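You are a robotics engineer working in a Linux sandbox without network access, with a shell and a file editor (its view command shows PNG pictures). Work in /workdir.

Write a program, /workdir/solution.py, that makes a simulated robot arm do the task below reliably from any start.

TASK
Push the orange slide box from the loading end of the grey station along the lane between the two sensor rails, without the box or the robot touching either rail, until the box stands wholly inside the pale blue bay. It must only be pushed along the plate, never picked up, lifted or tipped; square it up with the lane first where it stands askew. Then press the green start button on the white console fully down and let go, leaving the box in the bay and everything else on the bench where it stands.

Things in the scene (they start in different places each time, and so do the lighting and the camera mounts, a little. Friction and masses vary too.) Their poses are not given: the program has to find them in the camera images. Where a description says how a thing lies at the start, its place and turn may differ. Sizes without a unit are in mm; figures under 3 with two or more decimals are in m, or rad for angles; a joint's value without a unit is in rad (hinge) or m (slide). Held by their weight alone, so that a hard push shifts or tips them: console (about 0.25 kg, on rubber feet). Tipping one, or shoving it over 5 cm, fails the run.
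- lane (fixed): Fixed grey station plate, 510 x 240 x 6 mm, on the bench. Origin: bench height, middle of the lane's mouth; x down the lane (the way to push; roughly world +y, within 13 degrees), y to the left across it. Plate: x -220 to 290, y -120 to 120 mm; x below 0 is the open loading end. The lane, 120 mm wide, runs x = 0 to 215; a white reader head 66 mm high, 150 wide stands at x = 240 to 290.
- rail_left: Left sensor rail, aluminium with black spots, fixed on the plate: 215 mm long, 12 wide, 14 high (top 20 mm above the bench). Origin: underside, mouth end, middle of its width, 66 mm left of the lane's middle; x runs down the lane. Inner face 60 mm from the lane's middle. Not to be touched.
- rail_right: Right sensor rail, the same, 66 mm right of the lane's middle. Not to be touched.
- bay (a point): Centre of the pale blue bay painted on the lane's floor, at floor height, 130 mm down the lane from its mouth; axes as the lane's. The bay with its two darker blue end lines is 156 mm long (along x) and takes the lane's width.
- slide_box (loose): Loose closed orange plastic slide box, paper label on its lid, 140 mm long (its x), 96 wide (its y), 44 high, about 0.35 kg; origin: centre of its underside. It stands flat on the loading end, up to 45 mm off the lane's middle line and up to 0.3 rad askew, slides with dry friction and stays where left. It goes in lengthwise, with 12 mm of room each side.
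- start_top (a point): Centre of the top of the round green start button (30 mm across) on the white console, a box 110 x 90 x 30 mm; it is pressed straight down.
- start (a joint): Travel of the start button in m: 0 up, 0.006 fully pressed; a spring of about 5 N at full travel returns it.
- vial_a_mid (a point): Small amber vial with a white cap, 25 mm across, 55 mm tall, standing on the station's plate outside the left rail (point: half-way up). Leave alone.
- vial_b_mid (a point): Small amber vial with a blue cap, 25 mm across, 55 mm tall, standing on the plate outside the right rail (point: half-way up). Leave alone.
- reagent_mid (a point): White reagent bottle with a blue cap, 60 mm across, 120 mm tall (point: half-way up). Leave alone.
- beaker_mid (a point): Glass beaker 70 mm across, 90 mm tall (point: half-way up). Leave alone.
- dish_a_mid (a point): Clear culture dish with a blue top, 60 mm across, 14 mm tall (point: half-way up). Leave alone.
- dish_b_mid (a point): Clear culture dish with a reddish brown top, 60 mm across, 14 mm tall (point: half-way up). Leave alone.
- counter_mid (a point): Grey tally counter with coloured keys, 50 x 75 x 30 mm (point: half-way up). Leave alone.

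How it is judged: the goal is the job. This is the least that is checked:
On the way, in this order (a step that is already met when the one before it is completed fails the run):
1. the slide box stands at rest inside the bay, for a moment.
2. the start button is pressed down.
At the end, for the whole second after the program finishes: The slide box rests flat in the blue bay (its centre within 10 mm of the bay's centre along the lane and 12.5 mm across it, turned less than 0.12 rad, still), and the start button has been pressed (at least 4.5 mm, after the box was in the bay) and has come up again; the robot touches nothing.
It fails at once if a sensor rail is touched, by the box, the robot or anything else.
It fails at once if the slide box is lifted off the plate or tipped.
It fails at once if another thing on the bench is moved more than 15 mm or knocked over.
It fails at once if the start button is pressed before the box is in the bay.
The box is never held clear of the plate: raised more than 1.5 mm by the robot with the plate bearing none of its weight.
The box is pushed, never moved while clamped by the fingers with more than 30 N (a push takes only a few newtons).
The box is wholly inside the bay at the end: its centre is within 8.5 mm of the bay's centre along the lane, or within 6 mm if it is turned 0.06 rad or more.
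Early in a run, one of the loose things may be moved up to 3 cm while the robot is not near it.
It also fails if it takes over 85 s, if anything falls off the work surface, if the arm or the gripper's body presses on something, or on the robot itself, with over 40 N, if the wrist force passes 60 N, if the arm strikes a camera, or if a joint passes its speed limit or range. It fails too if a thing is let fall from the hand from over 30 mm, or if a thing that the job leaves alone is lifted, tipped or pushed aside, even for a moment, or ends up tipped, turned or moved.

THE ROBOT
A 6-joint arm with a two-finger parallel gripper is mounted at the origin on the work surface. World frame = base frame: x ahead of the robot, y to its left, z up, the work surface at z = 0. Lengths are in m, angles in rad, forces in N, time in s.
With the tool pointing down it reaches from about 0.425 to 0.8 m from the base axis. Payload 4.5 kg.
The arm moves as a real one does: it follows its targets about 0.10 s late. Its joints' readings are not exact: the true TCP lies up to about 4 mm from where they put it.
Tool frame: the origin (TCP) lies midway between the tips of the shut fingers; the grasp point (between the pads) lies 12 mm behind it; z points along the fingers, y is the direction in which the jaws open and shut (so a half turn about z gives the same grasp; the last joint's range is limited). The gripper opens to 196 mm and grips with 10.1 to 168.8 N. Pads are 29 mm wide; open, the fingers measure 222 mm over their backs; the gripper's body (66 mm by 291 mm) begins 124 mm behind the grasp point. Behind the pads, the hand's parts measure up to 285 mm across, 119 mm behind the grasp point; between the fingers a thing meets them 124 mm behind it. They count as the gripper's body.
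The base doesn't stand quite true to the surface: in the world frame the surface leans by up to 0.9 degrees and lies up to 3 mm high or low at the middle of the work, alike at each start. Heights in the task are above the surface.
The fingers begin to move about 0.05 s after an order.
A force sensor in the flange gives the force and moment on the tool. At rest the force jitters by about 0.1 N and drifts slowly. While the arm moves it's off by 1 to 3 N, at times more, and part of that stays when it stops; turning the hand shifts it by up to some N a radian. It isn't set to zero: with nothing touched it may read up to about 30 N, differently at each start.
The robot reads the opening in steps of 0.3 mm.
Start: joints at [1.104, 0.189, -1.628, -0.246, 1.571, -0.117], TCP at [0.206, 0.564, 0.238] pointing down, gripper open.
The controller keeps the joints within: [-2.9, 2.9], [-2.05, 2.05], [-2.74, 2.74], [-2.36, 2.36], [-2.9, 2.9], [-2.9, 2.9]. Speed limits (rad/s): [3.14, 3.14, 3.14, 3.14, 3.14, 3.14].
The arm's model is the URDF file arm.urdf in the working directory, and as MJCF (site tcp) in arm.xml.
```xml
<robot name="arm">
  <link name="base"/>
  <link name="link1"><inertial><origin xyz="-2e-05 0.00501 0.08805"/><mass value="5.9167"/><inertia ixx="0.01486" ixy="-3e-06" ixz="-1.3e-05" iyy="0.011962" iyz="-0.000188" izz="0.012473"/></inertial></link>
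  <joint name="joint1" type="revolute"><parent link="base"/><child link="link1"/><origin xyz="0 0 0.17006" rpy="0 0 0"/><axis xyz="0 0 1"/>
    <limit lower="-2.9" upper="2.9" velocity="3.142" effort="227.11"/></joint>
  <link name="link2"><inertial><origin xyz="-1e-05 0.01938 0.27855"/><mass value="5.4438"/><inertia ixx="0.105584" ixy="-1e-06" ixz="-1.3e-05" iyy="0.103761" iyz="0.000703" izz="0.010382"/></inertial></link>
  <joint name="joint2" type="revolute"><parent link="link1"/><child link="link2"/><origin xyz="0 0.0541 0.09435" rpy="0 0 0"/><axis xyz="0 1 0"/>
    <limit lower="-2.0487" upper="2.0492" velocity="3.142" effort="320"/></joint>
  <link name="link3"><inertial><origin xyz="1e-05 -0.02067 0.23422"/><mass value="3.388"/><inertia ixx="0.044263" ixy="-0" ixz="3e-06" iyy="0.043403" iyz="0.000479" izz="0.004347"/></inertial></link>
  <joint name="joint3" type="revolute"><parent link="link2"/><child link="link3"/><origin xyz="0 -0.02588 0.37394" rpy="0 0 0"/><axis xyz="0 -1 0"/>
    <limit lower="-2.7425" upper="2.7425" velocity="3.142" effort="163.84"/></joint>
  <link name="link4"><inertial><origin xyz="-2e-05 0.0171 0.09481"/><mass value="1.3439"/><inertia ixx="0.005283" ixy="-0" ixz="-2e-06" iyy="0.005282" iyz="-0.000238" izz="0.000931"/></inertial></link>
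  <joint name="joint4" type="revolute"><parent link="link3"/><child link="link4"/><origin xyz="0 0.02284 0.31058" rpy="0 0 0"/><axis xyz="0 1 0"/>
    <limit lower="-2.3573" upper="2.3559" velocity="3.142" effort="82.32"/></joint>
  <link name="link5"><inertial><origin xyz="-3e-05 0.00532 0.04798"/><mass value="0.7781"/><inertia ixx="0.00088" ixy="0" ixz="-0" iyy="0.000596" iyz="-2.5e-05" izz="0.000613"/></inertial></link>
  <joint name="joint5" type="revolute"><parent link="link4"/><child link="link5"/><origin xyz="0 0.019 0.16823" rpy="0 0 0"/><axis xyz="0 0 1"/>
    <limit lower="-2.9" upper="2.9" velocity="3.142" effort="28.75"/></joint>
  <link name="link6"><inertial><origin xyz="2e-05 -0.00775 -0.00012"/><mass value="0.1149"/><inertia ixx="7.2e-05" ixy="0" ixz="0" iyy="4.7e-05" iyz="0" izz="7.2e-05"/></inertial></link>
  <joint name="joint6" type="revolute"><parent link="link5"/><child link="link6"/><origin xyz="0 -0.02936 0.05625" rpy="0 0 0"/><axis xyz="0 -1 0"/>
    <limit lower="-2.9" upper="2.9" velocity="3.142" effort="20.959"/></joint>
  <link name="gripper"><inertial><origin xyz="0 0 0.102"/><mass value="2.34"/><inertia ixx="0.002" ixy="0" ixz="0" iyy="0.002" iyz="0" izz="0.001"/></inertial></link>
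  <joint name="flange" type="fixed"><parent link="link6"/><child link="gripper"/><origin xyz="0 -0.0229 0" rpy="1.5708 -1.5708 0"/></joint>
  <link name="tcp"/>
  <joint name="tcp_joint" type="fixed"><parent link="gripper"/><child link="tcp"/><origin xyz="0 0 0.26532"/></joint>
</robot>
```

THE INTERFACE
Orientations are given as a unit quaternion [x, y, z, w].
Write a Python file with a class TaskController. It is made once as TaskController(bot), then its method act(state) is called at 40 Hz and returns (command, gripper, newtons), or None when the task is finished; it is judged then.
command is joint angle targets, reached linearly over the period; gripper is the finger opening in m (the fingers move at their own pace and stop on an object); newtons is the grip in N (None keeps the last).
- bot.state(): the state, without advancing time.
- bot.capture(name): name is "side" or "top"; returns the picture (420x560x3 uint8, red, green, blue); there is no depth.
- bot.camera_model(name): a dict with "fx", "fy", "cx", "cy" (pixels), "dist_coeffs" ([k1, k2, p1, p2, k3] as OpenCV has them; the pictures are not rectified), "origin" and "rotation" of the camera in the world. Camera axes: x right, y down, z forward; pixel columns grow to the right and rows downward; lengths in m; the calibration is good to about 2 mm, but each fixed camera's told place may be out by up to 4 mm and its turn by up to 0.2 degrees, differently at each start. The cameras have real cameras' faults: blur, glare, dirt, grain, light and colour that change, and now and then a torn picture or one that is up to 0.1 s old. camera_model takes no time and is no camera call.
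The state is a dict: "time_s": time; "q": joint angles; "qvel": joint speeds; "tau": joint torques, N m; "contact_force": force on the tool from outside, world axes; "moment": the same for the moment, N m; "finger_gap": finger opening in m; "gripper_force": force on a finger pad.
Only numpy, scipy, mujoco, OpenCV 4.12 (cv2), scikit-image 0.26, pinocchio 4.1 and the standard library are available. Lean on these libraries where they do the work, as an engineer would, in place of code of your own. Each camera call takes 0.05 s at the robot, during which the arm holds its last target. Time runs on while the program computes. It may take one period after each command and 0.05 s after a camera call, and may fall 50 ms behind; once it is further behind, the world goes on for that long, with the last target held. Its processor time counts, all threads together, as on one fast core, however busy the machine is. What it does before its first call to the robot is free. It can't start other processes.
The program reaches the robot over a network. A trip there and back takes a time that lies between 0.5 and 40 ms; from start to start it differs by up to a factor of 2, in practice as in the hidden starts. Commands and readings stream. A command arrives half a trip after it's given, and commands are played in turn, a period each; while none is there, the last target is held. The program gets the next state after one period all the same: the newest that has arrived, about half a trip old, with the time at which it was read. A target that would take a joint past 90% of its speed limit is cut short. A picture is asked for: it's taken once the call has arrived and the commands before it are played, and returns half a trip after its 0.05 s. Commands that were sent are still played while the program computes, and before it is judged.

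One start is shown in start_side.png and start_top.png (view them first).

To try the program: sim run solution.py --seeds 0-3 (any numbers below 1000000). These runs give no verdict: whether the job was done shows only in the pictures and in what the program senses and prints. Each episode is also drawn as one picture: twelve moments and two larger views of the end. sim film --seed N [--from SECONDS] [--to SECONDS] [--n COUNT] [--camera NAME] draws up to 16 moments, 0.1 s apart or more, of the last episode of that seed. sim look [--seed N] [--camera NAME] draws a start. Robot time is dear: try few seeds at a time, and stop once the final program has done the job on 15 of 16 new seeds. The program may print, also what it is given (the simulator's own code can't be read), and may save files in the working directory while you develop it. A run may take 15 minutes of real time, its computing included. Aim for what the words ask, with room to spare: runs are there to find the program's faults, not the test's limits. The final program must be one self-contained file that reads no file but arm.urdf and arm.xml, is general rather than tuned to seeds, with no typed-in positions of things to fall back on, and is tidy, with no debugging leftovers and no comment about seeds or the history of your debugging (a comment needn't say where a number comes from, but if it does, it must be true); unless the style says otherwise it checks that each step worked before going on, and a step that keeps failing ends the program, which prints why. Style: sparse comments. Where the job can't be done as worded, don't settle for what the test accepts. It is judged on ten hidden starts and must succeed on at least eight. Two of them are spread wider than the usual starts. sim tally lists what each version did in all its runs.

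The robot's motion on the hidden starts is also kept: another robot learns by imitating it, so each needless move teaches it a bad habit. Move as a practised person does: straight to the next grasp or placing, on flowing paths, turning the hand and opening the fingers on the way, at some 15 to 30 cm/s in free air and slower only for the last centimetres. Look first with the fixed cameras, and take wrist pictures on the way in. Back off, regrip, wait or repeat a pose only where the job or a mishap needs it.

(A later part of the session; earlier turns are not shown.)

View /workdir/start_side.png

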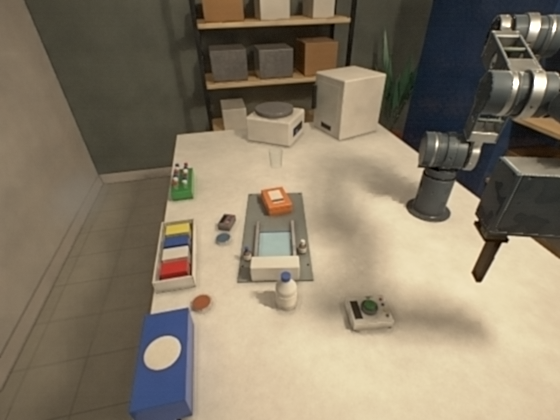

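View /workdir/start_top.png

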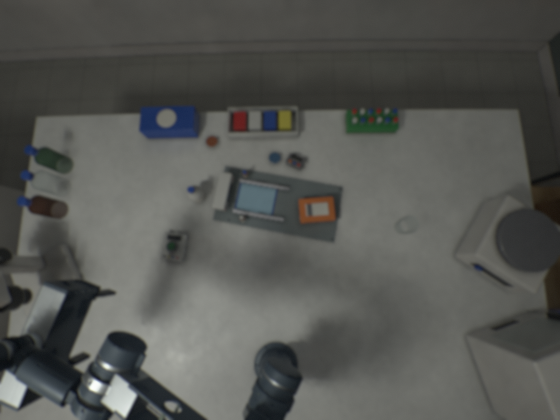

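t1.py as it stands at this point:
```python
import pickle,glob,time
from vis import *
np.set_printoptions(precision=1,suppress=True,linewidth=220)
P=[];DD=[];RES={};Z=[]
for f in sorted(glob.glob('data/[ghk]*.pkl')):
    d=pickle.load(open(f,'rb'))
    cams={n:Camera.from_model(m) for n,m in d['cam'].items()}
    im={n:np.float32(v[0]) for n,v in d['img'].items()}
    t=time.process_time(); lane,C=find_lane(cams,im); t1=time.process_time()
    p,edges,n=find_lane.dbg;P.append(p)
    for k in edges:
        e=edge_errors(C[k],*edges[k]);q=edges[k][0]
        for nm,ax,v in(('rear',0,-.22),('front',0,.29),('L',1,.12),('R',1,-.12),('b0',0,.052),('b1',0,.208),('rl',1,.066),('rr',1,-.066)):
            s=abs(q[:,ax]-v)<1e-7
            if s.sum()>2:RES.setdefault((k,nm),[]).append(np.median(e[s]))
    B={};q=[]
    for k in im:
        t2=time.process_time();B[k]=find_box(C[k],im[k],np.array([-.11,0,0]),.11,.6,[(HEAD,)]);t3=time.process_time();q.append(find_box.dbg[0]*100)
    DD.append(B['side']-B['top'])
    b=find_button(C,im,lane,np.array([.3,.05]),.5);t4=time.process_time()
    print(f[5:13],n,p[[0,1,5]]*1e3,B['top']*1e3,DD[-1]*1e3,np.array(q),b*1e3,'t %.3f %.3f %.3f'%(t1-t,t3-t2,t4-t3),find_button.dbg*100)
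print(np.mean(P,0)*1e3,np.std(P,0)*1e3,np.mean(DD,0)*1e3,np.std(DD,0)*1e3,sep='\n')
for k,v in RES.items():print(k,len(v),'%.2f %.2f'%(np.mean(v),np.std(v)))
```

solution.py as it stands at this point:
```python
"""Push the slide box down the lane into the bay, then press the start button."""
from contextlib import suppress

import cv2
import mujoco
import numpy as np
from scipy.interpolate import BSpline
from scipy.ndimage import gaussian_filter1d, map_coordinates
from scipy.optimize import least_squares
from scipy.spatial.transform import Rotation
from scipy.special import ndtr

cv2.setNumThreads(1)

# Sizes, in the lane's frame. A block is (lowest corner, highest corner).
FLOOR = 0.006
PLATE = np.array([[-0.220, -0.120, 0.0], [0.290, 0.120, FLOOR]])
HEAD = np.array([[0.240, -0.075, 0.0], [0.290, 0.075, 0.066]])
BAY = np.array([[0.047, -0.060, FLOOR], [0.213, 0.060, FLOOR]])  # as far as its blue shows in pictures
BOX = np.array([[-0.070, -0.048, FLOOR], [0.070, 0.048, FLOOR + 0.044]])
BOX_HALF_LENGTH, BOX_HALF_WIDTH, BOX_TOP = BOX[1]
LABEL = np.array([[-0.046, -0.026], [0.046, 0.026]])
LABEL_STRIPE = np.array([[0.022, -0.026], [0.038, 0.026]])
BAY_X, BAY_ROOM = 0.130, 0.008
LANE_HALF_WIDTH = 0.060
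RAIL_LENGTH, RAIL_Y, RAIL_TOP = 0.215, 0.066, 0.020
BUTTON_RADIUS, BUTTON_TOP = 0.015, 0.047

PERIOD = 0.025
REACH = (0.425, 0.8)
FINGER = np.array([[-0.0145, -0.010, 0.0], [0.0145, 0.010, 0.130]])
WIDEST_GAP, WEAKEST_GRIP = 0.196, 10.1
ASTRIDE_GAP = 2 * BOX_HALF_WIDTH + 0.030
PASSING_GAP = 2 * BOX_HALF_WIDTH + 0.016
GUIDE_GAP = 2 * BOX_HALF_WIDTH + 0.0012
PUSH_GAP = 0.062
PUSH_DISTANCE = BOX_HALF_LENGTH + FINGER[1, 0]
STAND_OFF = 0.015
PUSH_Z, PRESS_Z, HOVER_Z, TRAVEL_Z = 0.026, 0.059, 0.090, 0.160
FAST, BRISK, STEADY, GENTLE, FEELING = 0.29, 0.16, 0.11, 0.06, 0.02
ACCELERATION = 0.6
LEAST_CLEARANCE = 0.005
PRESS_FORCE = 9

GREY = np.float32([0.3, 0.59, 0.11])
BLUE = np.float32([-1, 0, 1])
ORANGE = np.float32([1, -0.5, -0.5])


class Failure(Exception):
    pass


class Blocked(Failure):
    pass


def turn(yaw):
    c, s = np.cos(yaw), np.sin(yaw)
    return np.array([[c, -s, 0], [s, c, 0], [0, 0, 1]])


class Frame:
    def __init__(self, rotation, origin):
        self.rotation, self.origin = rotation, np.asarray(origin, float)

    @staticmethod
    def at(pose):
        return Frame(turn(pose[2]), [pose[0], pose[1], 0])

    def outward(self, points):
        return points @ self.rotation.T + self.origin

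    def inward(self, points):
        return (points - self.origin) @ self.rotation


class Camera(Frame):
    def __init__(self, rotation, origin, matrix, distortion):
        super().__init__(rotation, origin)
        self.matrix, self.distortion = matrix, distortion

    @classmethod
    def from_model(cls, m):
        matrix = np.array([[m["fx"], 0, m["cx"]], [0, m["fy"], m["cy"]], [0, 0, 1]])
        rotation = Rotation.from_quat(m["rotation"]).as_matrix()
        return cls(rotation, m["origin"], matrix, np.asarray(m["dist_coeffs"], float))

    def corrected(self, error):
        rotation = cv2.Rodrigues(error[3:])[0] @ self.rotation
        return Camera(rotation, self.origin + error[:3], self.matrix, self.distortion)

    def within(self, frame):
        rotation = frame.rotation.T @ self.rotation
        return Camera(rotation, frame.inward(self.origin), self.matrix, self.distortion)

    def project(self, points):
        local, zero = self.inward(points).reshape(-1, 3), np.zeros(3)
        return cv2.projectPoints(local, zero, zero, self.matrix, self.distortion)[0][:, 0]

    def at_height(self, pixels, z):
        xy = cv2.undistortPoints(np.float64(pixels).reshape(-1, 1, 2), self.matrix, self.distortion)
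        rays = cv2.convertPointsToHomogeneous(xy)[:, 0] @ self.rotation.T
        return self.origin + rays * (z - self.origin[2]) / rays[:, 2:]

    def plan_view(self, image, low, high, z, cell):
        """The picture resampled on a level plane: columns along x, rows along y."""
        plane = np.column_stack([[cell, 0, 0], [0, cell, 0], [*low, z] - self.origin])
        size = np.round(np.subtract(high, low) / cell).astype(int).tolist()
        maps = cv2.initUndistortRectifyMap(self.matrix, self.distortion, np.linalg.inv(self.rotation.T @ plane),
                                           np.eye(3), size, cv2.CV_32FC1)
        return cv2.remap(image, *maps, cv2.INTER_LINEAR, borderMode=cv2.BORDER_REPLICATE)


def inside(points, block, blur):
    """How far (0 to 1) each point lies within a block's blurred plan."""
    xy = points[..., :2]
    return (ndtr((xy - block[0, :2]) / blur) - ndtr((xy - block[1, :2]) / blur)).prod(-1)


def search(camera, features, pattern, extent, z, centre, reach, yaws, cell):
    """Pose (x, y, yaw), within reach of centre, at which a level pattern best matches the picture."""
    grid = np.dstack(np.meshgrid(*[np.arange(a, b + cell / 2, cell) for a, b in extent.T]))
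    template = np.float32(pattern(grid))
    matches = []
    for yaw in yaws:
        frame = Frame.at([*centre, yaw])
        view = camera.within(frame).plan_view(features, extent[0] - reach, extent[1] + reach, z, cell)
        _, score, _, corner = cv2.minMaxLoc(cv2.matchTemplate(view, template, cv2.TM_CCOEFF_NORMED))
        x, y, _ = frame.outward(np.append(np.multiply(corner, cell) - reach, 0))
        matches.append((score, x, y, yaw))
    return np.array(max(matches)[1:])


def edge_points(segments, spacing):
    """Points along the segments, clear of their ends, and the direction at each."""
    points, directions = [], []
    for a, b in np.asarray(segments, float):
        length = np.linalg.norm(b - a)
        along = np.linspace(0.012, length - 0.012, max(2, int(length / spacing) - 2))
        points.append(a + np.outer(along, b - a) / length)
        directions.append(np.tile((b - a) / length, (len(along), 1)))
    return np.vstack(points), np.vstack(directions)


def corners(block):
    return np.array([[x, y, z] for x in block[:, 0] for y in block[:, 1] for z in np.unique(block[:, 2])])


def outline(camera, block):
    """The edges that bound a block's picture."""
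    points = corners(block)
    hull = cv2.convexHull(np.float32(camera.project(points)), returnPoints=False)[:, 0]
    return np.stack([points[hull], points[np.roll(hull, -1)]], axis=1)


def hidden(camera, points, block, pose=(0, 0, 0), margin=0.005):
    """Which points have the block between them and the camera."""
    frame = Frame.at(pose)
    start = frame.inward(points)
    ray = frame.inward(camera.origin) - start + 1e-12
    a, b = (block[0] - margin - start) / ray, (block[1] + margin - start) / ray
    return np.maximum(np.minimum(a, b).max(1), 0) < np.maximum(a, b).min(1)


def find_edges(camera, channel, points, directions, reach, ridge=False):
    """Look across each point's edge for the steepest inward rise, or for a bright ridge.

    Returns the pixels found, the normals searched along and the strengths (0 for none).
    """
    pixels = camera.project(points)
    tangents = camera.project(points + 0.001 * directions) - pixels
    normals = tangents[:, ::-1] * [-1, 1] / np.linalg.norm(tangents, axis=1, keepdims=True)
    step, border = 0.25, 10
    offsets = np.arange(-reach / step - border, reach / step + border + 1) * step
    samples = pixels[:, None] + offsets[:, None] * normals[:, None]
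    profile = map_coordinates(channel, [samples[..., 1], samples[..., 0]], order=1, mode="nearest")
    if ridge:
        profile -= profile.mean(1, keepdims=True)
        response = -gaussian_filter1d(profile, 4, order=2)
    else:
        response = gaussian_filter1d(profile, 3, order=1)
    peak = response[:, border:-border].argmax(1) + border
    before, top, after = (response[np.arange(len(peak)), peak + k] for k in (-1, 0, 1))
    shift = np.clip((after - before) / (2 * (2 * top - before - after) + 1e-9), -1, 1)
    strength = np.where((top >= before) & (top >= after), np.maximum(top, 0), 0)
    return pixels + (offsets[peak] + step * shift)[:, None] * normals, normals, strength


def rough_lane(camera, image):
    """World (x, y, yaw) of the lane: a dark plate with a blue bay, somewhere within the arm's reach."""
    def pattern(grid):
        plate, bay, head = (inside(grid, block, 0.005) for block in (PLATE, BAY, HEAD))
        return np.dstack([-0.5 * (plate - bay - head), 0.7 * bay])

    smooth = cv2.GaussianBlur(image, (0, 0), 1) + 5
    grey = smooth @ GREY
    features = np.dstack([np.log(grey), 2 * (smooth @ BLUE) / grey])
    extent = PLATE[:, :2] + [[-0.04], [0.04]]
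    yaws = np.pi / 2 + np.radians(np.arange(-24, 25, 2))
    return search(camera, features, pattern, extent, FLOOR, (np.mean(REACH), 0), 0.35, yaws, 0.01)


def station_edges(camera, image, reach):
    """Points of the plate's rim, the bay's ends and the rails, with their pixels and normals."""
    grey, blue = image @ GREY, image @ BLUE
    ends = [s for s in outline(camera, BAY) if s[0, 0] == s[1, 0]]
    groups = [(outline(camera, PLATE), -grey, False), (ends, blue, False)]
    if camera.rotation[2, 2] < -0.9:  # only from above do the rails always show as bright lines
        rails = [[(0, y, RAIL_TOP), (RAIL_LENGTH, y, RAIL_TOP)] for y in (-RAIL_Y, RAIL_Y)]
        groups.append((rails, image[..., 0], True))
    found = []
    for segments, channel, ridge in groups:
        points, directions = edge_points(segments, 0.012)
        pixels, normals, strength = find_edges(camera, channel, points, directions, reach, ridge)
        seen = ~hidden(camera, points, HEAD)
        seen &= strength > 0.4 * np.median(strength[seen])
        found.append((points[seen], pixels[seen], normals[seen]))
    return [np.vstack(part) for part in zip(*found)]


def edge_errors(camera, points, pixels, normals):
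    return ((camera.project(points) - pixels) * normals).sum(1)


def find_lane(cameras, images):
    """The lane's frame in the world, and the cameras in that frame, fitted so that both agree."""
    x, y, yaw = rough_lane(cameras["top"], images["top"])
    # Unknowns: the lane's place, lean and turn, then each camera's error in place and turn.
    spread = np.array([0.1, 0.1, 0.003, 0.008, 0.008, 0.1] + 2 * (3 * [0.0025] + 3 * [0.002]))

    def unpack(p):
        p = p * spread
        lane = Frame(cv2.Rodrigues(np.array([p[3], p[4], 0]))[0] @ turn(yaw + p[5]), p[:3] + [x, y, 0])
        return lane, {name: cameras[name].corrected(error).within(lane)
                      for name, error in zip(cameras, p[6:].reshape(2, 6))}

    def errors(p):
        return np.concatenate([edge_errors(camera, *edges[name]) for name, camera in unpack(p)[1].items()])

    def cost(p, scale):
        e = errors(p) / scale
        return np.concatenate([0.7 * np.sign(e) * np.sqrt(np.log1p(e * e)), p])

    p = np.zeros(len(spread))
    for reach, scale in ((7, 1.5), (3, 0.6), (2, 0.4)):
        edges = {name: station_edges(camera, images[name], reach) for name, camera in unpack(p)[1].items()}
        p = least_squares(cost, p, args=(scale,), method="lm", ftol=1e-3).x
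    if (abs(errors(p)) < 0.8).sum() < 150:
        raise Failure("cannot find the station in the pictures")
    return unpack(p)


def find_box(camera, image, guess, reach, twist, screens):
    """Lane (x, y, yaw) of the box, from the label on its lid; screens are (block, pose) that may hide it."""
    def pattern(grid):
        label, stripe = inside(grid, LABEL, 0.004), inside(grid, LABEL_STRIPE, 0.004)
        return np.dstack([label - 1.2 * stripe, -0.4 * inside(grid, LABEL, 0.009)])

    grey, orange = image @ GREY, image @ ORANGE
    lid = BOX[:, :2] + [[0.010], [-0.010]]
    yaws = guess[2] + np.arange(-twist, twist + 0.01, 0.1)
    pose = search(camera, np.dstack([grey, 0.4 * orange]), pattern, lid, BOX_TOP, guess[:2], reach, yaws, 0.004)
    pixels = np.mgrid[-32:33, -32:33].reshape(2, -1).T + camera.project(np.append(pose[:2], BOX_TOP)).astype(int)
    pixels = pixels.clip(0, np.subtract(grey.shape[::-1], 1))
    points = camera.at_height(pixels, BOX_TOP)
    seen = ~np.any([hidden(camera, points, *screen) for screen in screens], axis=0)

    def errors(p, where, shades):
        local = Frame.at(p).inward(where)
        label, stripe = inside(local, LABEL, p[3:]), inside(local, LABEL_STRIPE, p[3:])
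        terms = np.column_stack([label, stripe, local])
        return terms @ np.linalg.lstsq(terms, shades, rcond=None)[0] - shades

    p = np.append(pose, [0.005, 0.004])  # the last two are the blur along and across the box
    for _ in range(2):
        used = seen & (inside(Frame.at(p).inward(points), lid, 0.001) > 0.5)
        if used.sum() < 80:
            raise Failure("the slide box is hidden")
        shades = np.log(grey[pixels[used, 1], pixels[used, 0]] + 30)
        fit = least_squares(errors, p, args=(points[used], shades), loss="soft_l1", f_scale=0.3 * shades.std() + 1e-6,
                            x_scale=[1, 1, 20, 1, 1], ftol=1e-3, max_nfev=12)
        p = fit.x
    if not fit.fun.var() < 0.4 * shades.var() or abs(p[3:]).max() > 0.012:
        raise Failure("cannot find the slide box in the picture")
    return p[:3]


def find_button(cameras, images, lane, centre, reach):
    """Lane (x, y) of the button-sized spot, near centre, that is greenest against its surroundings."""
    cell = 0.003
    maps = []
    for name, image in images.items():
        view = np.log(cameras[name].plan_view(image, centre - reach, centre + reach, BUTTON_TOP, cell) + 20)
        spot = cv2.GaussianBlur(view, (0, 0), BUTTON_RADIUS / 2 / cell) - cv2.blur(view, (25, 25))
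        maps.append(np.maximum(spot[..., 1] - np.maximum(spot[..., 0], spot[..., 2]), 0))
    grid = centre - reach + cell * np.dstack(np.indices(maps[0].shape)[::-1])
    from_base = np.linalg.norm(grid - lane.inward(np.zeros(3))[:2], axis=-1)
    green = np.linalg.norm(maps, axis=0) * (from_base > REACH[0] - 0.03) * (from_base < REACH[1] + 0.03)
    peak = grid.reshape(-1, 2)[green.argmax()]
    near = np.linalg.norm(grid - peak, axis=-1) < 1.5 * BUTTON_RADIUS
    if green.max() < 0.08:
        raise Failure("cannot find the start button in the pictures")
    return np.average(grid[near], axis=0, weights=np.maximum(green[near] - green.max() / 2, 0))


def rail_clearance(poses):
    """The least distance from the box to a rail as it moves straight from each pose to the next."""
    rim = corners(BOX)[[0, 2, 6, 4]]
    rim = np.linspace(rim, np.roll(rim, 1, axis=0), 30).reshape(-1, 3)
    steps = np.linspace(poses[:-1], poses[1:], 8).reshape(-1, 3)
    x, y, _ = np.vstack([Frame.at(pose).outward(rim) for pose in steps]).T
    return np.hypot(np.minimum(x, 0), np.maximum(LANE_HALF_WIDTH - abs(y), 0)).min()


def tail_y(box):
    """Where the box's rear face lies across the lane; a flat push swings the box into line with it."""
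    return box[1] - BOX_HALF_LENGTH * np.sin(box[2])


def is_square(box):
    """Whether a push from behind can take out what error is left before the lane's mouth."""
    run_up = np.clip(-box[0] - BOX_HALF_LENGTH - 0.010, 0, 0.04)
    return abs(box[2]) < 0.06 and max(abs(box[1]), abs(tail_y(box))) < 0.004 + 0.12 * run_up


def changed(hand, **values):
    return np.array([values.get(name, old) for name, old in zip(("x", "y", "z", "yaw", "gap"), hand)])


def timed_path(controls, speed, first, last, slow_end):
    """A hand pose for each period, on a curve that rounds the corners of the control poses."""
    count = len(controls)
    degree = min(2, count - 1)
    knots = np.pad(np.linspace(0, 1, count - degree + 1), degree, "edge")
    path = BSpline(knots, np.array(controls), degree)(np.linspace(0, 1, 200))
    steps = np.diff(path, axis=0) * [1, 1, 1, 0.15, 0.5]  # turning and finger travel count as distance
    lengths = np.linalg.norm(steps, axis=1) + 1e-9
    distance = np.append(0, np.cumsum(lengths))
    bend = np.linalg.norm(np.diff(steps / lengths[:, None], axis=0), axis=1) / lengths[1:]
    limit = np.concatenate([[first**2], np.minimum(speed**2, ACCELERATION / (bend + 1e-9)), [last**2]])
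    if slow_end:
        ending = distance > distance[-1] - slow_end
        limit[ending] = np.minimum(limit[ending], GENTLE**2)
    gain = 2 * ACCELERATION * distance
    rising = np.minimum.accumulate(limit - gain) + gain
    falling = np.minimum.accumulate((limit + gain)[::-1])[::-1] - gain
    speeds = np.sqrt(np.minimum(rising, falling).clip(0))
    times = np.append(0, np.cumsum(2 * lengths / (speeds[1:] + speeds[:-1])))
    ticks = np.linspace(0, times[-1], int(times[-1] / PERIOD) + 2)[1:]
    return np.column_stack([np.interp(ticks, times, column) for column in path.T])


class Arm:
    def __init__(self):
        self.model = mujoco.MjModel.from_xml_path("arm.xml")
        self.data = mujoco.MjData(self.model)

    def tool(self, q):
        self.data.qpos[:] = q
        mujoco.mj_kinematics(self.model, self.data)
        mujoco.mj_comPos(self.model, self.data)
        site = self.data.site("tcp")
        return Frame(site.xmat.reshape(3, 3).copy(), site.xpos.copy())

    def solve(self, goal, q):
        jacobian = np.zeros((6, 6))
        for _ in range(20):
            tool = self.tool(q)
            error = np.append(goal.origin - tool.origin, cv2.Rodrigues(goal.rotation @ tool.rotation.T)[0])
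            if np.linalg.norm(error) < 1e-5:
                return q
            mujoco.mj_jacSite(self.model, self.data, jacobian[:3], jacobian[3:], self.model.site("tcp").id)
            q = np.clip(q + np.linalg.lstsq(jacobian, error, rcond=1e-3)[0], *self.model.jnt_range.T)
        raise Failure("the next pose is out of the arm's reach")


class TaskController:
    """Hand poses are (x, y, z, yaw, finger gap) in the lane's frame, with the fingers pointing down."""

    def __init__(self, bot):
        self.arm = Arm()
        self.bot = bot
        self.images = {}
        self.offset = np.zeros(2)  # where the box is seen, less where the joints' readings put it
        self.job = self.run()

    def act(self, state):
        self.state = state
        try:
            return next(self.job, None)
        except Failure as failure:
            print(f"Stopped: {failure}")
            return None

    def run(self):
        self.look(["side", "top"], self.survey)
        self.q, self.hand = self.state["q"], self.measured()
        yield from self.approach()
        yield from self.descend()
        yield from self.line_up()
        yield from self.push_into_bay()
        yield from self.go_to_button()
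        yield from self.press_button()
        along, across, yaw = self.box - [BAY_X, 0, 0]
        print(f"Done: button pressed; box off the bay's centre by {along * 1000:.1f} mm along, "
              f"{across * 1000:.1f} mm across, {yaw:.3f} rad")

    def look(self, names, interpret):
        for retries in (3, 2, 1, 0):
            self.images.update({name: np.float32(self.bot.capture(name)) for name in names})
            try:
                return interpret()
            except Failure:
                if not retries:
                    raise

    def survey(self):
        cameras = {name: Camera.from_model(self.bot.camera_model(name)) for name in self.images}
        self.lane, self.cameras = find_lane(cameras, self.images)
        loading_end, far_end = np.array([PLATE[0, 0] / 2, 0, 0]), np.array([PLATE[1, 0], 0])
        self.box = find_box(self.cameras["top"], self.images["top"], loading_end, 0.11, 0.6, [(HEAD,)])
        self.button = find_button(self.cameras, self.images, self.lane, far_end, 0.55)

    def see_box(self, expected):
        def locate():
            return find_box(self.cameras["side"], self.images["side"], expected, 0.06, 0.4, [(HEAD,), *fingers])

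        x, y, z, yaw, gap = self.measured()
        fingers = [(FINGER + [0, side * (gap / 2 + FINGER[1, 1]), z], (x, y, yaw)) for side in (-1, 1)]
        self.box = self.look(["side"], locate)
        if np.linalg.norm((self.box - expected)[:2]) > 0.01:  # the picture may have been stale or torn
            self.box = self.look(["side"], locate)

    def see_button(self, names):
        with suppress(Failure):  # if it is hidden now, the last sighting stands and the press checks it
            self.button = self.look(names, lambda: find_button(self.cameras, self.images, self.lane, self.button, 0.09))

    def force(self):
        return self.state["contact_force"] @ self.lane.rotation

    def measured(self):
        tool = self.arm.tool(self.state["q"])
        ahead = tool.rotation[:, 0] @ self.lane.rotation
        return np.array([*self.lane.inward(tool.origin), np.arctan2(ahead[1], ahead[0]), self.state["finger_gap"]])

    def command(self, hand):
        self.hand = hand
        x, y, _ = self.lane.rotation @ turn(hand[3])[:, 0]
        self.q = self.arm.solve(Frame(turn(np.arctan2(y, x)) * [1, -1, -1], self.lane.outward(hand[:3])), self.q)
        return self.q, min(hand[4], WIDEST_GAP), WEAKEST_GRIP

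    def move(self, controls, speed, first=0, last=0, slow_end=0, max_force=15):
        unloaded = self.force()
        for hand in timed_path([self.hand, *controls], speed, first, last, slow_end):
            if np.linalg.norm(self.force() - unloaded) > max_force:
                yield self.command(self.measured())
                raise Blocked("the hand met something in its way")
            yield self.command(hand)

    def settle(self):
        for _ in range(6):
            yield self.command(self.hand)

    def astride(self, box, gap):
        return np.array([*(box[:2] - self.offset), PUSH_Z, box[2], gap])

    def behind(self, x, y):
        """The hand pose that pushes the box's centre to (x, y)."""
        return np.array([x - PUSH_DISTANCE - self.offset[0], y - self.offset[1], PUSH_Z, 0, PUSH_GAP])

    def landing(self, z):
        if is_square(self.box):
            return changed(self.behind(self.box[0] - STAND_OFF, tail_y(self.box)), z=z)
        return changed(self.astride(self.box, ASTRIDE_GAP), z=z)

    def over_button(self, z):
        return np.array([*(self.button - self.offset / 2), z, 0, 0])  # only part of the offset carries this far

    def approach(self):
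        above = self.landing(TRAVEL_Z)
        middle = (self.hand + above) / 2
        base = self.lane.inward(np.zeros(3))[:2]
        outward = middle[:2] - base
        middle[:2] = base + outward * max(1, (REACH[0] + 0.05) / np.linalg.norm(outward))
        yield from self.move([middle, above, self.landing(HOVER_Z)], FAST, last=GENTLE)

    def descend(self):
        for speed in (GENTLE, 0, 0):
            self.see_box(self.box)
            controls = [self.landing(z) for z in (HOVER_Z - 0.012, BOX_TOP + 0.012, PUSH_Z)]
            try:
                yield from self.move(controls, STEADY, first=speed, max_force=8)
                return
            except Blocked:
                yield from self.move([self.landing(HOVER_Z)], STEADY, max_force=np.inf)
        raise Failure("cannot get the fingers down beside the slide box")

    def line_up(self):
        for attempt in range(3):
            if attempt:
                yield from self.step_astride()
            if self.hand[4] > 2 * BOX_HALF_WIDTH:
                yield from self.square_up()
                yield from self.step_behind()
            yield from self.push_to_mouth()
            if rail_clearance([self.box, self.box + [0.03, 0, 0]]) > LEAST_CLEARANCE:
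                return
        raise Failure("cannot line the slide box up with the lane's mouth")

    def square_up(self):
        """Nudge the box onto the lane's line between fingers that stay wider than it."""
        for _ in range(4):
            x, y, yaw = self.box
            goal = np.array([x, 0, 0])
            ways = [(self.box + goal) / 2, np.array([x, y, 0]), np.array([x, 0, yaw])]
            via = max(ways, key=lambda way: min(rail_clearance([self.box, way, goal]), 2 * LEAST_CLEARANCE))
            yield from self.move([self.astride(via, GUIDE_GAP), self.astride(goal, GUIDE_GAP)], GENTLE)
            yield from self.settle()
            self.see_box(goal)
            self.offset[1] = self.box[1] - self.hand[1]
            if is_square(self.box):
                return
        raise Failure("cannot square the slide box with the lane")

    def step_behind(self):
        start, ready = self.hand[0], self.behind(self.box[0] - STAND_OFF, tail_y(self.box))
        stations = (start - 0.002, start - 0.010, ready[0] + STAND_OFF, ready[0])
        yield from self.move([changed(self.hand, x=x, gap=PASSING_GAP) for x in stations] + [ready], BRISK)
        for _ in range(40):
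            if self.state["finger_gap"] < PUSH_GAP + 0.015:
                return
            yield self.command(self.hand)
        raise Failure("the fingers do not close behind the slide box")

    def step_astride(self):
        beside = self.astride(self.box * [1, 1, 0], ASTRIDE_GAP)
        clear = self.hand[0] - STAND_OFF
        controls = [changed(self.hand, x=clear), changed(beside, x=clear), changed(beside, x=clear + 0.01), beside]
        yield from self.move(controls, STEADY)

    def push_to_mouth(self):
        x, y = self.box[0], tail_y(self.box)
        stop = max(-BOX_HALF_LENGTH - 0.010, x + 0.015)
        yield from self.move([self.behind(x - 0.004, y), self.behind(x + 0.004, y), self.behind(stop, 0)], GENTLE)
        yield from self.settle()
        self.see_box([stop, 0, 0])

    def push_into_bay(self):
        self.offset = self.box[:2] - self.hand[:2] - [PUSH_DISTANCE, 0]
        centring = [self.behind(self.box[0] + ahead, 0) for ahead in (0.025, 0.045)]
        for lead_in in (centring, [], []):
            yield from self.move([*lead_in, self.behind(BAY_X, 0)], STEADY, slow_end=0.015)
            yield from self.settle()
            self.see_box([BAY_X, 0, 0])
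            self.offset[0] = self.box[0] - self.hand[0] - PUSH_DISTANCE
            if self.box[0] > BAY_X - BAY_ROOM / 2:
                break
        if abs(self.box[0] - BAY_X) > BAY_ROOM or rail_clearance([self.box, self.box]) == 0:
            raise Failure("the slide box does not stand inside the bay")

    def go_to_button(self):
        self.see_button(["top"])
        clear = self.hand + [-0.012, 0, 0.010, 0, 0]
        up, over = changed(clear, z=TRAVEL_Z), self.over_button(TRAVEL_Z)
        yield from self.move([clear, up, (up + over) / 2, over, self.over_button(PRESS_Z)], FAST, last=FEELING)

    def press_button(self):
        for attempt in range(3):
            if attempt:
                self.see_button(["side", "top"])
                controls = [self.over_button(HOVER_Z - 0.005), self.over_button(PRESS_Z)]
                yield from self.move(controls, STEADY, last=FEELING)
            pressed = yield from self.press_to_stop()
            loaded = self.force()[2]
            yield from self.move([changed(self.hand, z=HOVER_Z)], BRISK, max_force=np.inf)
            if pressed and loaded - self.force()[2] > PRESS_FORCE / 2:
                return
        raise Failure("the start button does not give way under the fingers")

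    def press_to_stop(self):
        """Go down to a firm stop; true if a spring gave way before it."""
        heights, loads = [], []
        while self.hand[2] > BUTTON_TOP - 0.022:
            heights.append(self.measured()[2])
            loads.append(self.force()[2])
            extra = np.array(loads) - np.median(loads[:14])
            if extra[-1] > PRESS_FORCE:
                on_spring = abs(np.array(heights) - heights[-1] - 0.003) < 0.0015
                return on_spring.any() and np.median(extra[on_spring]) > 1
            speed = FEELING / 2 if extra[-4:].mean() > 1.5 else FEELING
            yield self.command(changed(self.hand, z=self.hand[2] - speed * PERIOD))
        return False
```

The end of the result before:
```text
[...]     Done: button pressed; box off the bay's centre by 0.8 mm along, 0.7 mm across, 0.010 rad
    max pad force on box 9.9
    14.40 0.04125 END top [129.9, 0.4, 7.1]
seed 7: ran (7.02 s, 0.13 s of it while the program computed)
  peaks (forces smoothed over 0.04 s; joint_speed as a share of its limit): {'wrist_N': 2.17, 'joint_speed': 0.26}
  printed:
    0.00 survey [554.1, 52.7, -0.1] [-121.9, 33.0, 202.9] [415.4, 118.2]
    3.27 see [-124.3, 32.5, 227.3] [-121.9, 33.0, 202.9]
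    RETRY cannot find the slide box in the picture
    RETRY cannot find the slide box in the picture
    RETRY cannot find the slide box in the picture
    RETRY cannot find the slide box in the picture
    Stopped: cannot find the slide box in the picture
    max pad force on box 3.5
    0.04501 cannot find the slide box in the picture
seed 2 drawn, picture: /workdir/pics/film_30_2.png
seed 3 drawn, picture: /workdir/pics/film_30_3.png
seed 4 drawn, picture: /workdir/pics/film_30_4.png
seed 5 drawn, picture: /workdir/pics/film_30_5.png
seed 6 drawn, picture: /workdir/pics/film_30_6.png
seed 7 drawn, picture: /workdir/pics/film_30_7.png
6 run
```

```bash
cd /workdir; cat > v3.py <<'E'
import pickle,sys
from solution import *
R=[]
for k in sys.argv[1:]:
    d=pickle.load(open('data/r%s.pkl'%k,'rb'));L=d['log']
    lane,C=find_lane({n:Camera.from_model(m) for n,m in d['cam'].items()},{n:np.float32(v) for n,v in d['pics'][0][1].items()})
    row=[]
    for t,im in [p for p in d['pics'] if 'side' in p[1]][1:5]:
        l=L[abs(L[:,0]-t).argmin()];print(k,'%.2f gap %.1f F %.1f yaw %.3f'%(t,l[10]*1e3,l[14],l[9]))
        c=C['side'].project(np.array([[l[6]+.03,0,0.03]]))[0].astype(int)-[32,28]
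        row.append(cv2.resize(im['side'][c[1]:c[1]+56,c[0]:c[0]+64,::-1],None,fx=7,fy=7,interpolation=cv2.INTER_NEAREST))
    R.append(np.hstack(row))
cv2.imwrite('z.png',np.vstack(R))
E
python3 v3.py 0.04501 0.05304 0.05644 0.04125
```

View /workdir/z.png

```text
0.04501 3.27 gap 126.3 F 0.0 yaw 0.200
0.04501 5.17 gap 97.2 F 3.5 yaw 0.002
0.04501 5.17 gap 97.2 F 3.5 yaw 0.002
0.04501 5.17 gap 97.2 F 3.5 yaw 0.002
0.05304 3.73 gap 126.3 F 0.0 yaw -0.262
0.05304 5.59 gap 99.8 F 9.7 yaw -0.003
0.05304 6.21 gap 99.8 F 9.8 yaw -0.002
0.05304 6.83 gap 99.8 F 9.8 yaw -0.003
0.05644 3.71 gap 126.3 F 0.0 yaw -0.205
0.05644 5.37 gap 98.8 F 9.8 yaw -0.003
0.05644 6.03 gap 98.8 F 9.8 yaw -0.003
0.05644 6.68 gap 98.8 F 9.8 yaw -0.002
0.04125 3.53 gap 126.3 F 0.0 yaw -0.108
0.04125 5.03 gap 97.5 F 9.9 yaw -0.002
0.04125 7.37 gap 62.1 F 0.6 yaw 0.000
0.04125 9.76 gap 62.1 F 0.8 yaw 0.000
```

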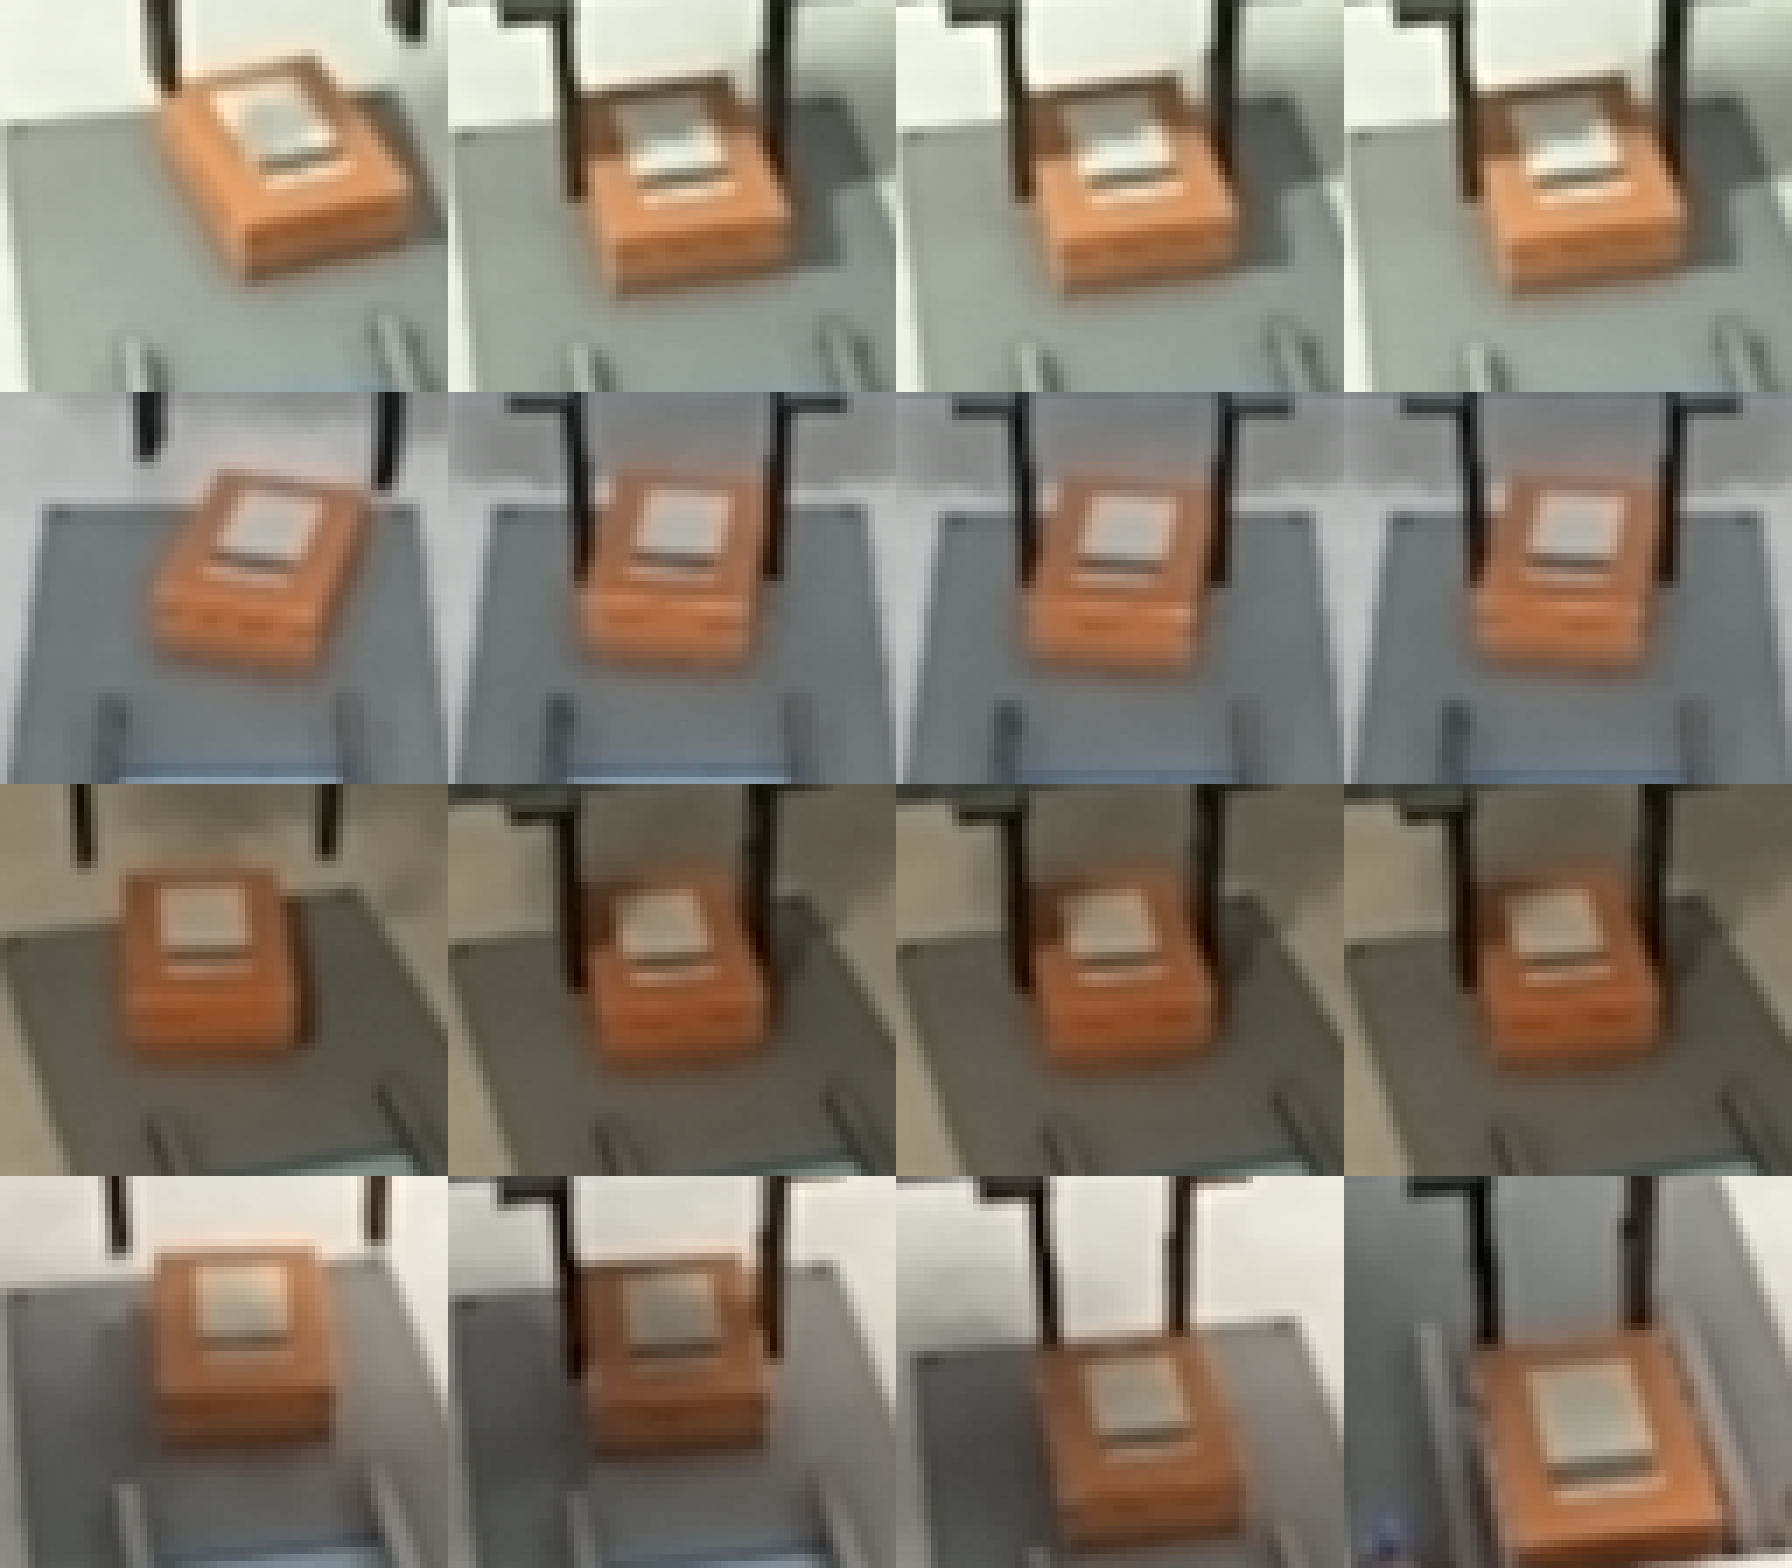

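```bash
cd /workdir; python3 - <<'E'
s=open('solution.py').read()
a=s.index("def find_box");b=s.index("def find_button")
s=s[:a]+'''def rough_box(camera, image, guess, reach, twist):
    def pattern(grid):
        def shade(blur):
            return inside(grid, LABEL, blur) - 1.3 * inside(grid, LABEL_STRIPE, blur)

        orange = inside(grid, BOX, 0.008) - inside(grid, LABEL, 0.008)
        return np.dstack([shade(0.004) - shade(0.010), 0.5 * orange])

    grey = image @ GREY + 10
    detail = np.log(grey) - cv2.GaussianBlur(np.log(grey), (0, 0), 2)
    features = np.dstack([np.clip(detail, -0.12, 0.12), 0.3 * (image @ ORANGE) / cv2.GaussianBlur(grey, (0, 0), 2)])
    yaws = guess[2] + np.arange(-twist, twist + 0.01, 0.1)
    return search(camera, features, pattern, LID, BOX_TOP, guess[:2], reach, yaws, 0.003)


def find_box(camera, image, guess, reach, twist, screens):
    """Lane (x, y, yaw) of the box, from the label on its lid; screens are (block, pose) that may hide it.

    Steps in log brightness between nearby pixels are fitted, so a shadow spoils only its own edge.
    """
    pose = rough_box(camera, image, guess, reach, twist)
    pixels = np.mgrid[-32:33, -32:33].reshape(2, -1).T + camera.project(np.append(pose[:2], BOX_TOP)).astype(int)
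    pixels = pixels.clip(0, np.subtract(image.shape[1::-1], 1))
    index = np.arange(len(pixels)).reshape(65, 65)
    pairs = np.hstack([[grid[2:].ravel(), grid[:-2].ravel()] for grid in (index, index.T)])
    shades = np.log(image[pixels[:, 1], pixels[:, 0]] @ GREY + 10)
    points = camera.at_height(pixels, BOX_TOP)
    seen = ~np.any([hidden(camera, points, *screen) for screen in screens], axis=0)
    seen &= inside(Frame.at(pose).inward(points), LID, 0.001) > 0.5
    pairs = pairs[:, seen[pairs].all(0)]
    if pairs.shape[1] < 120:
        raise Failure("the slide box is hidden")
    steps = np.subtract(*shades[pairs])
    steps /= steps.std() + 1e-6
    points, pairs = points[seen], np.cumsum(seen)[pairs] - 1

    def model(p):
        local, blur, (label, stripe) = Frame.at(p).inward(points), p[3:5], p[5:]
        shade = label * inside(local, LABEL, blur) - stripe * inside(local, LABEL_STRIPE, blur)
        return np.subtract(*shade[pairs])

    p = least_squares(lambda p: model(p) - steps, [*pose, 0.005, 0.004, 3, 4], loss="cauchy", f_scale=0.6,
                      x_scale=[1, 1, 20, 1, 1, 500, 500], ftol=1e-3, max_nfev=20).x
    if not (np.corrcoef(model(p), steps)[0, 1] > 0.55 and p[3:].min() > 0 and p[3:5].max() < 0.012):
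        raise Failure("cannot find the slide box in the picture")
    return p[:3]


'''+s[b:]
s=s.replace("LABEL = np","LID = BOX[:, :2] + [[0.009], [-0.009]]  # clear of its blurred rim\nLABEL = np",1)
s=s.replace("GUIDE_GAP = 2 * BOX_HALF_WIDTH + 0.0012","GUIDE_GAP = 2 * BOX_HALF_WIDTH + 0.0018\nGUIDE_PLAY = 0.045  # how far the box's turn lags the hand's between the loose fingers")
a=s.index("        for _ in range(4):\n            x, y, yaw = self.box");b=s.index("            yield from self.settle()\n            self.see_box(goal)")
s=s[:a]+'''        for _ in range(4):
            x, y, yaw = self.box
            goal = np.array([x, 0, 0])
            ways = [(self.box + goal) / 2, np.array([x, y, 0]), np.array([x, 0, yaw])]
            via = max(ways, key=lambda way: min(rail_clearance([self.box, way, goal]), 2 * LEAST_CLEARANCE))
            lead = np.array([0, 0, np.clip(-yaw, -GUIDE_PLAY, GUIDE_PLAY)])
            # Fingers that close in while turned against the box jam on it, so they close first.
            yield from self.move([self.astride(self.box, GUIDE_GAP)], STEADY, last=GENTLE)
            yield from self.move([self.astride(pose, GUIDE_GAP) for pose in (via + lead / 2, goal + lead)], GENTLE)
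'''+s[b:]
open('solution.py','w').write(s)
E
cat > t4.py <<'E'
import pickle,glob,time
import solution
from solution import *
np.set_printoptions(precision=1,suppress=True,linewidth=220)
cc=np.corrcoef;Q=[]
def spy(a,b): r=cc(a,b);Q.append(r[0,1]);return r
np.corrcoef=spy
rng=np.random.default_rng(0);D=[];E=[];fail=0;T=[];q0=[];fp=0;QS=[];QF=[]
for f in sorted(glob.glob('data/[ghk]*.pkl')):
    d=pickle.load(open(f,'rb'));im={n:np.float32(v[0]) for n,v in d['img'].items()}
    lane,C=find_lane({n:Camera.from_model(m) for n,m in d['cam'].items()},im)
    b=find_box(C['top'],im['top'],np.array([-.11,0,0]),.11,.6,[(HEAD,)]);q0.append(Q[-1])
    t=time.process_time();s=find_box(C['side'],im['side'],b,.06,.4,[(HEAD,)]);T.append(time.process_time()-t);D.append(s-b);q0.append(Q[-1])
    c=C['side'].project(np.append(b[:2],.05))[0];v,u=np.mgrid[:420,:560]
    for i in range(15):
        a=rng.uniform(0,6.3) if i%2 else rng.normal(0,.15)+rng.integers(4)*np.pi/2
        w=(u-c[0])*np.cos(a)+(v-c[1])*np.sin(a)+rng.uniform(-8,8);m=ndtr(w/.7)-ndtr((w-rng.uniform(4,25))/.7)
        I=np.float32(im['side']*(1-rng.uniform(.25,.45)*m)[...,None]+rng.normal(0,2,(420,560,1)))
        try:E.append(find_box(C['side'],I,b+rng.uniform(-1,1,3)*[.03,.03,.2],.06,.4,[(HEAD,)])-s)
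        except Failure:fail+=1
        QS.append(Q[-1])
    for g in([.13,0,0],[.05,0,0],[0,-.25,0]):
        try:find_box(C['side'],im['side'],g,.06,.4,[(HEAD,)]);fp+=1;QF.append(Q[-1])
        except Failure:pass
print(np.mean(D,0)*1e3,np.std(D,0)*1e3,np.abs(D).max(0)*1e3,max(T),min(q0));print(fail,len(E),np.percentile(np.abs(E),[50,90,98,100],axis=0)*1e3,np.percentile(QS,[1,5,50])*100,'false',fp,np.array(QF)*100)
d=pickle.load(open('data/r0.04501.pkl','rb'));lane,C=find_lane({n:Camera.from_model(m) for n,m in d['cam'].items()},{n:np.float32(v) for n,v in d['pics'][0][1].items()})
for t,im in d['pics'][:4]:print(find_box(C['side'],np.float32(im['side']),[-.12,0,0],.06,.4,[(HEAD,)]+[(FINGER+[0,k*.058,.026],(-.124,0,0)) for k in (-1,1) if t>4])*1e3,Q[-1])
E
python3 t4.py
```

```text
[-1.4  0.5  0.7] [1.2 0.6 9.3] [ 4.6  1.6 28. ] 0.02485672999999977 0.9212706802251122
3 327 [[ 0.1  0.2  4.4]
 [ 0.5  0.6 13. ]
 [ 1.2  1.2 20.5]
 [ 2.3  1.9 45.5]] [56.3 67.2 86.3] false 5 [58.  57.7 64.5 67.9 61.9]
[-123.8   33.   201.9] 0.973526714099614
[-123.9   33.2  204.7] 0.9179717470197807
[-120.3    1.5   67.4] 0.880728077305772
[-120.3    1.6   68.6] 0.8720822869605471
```

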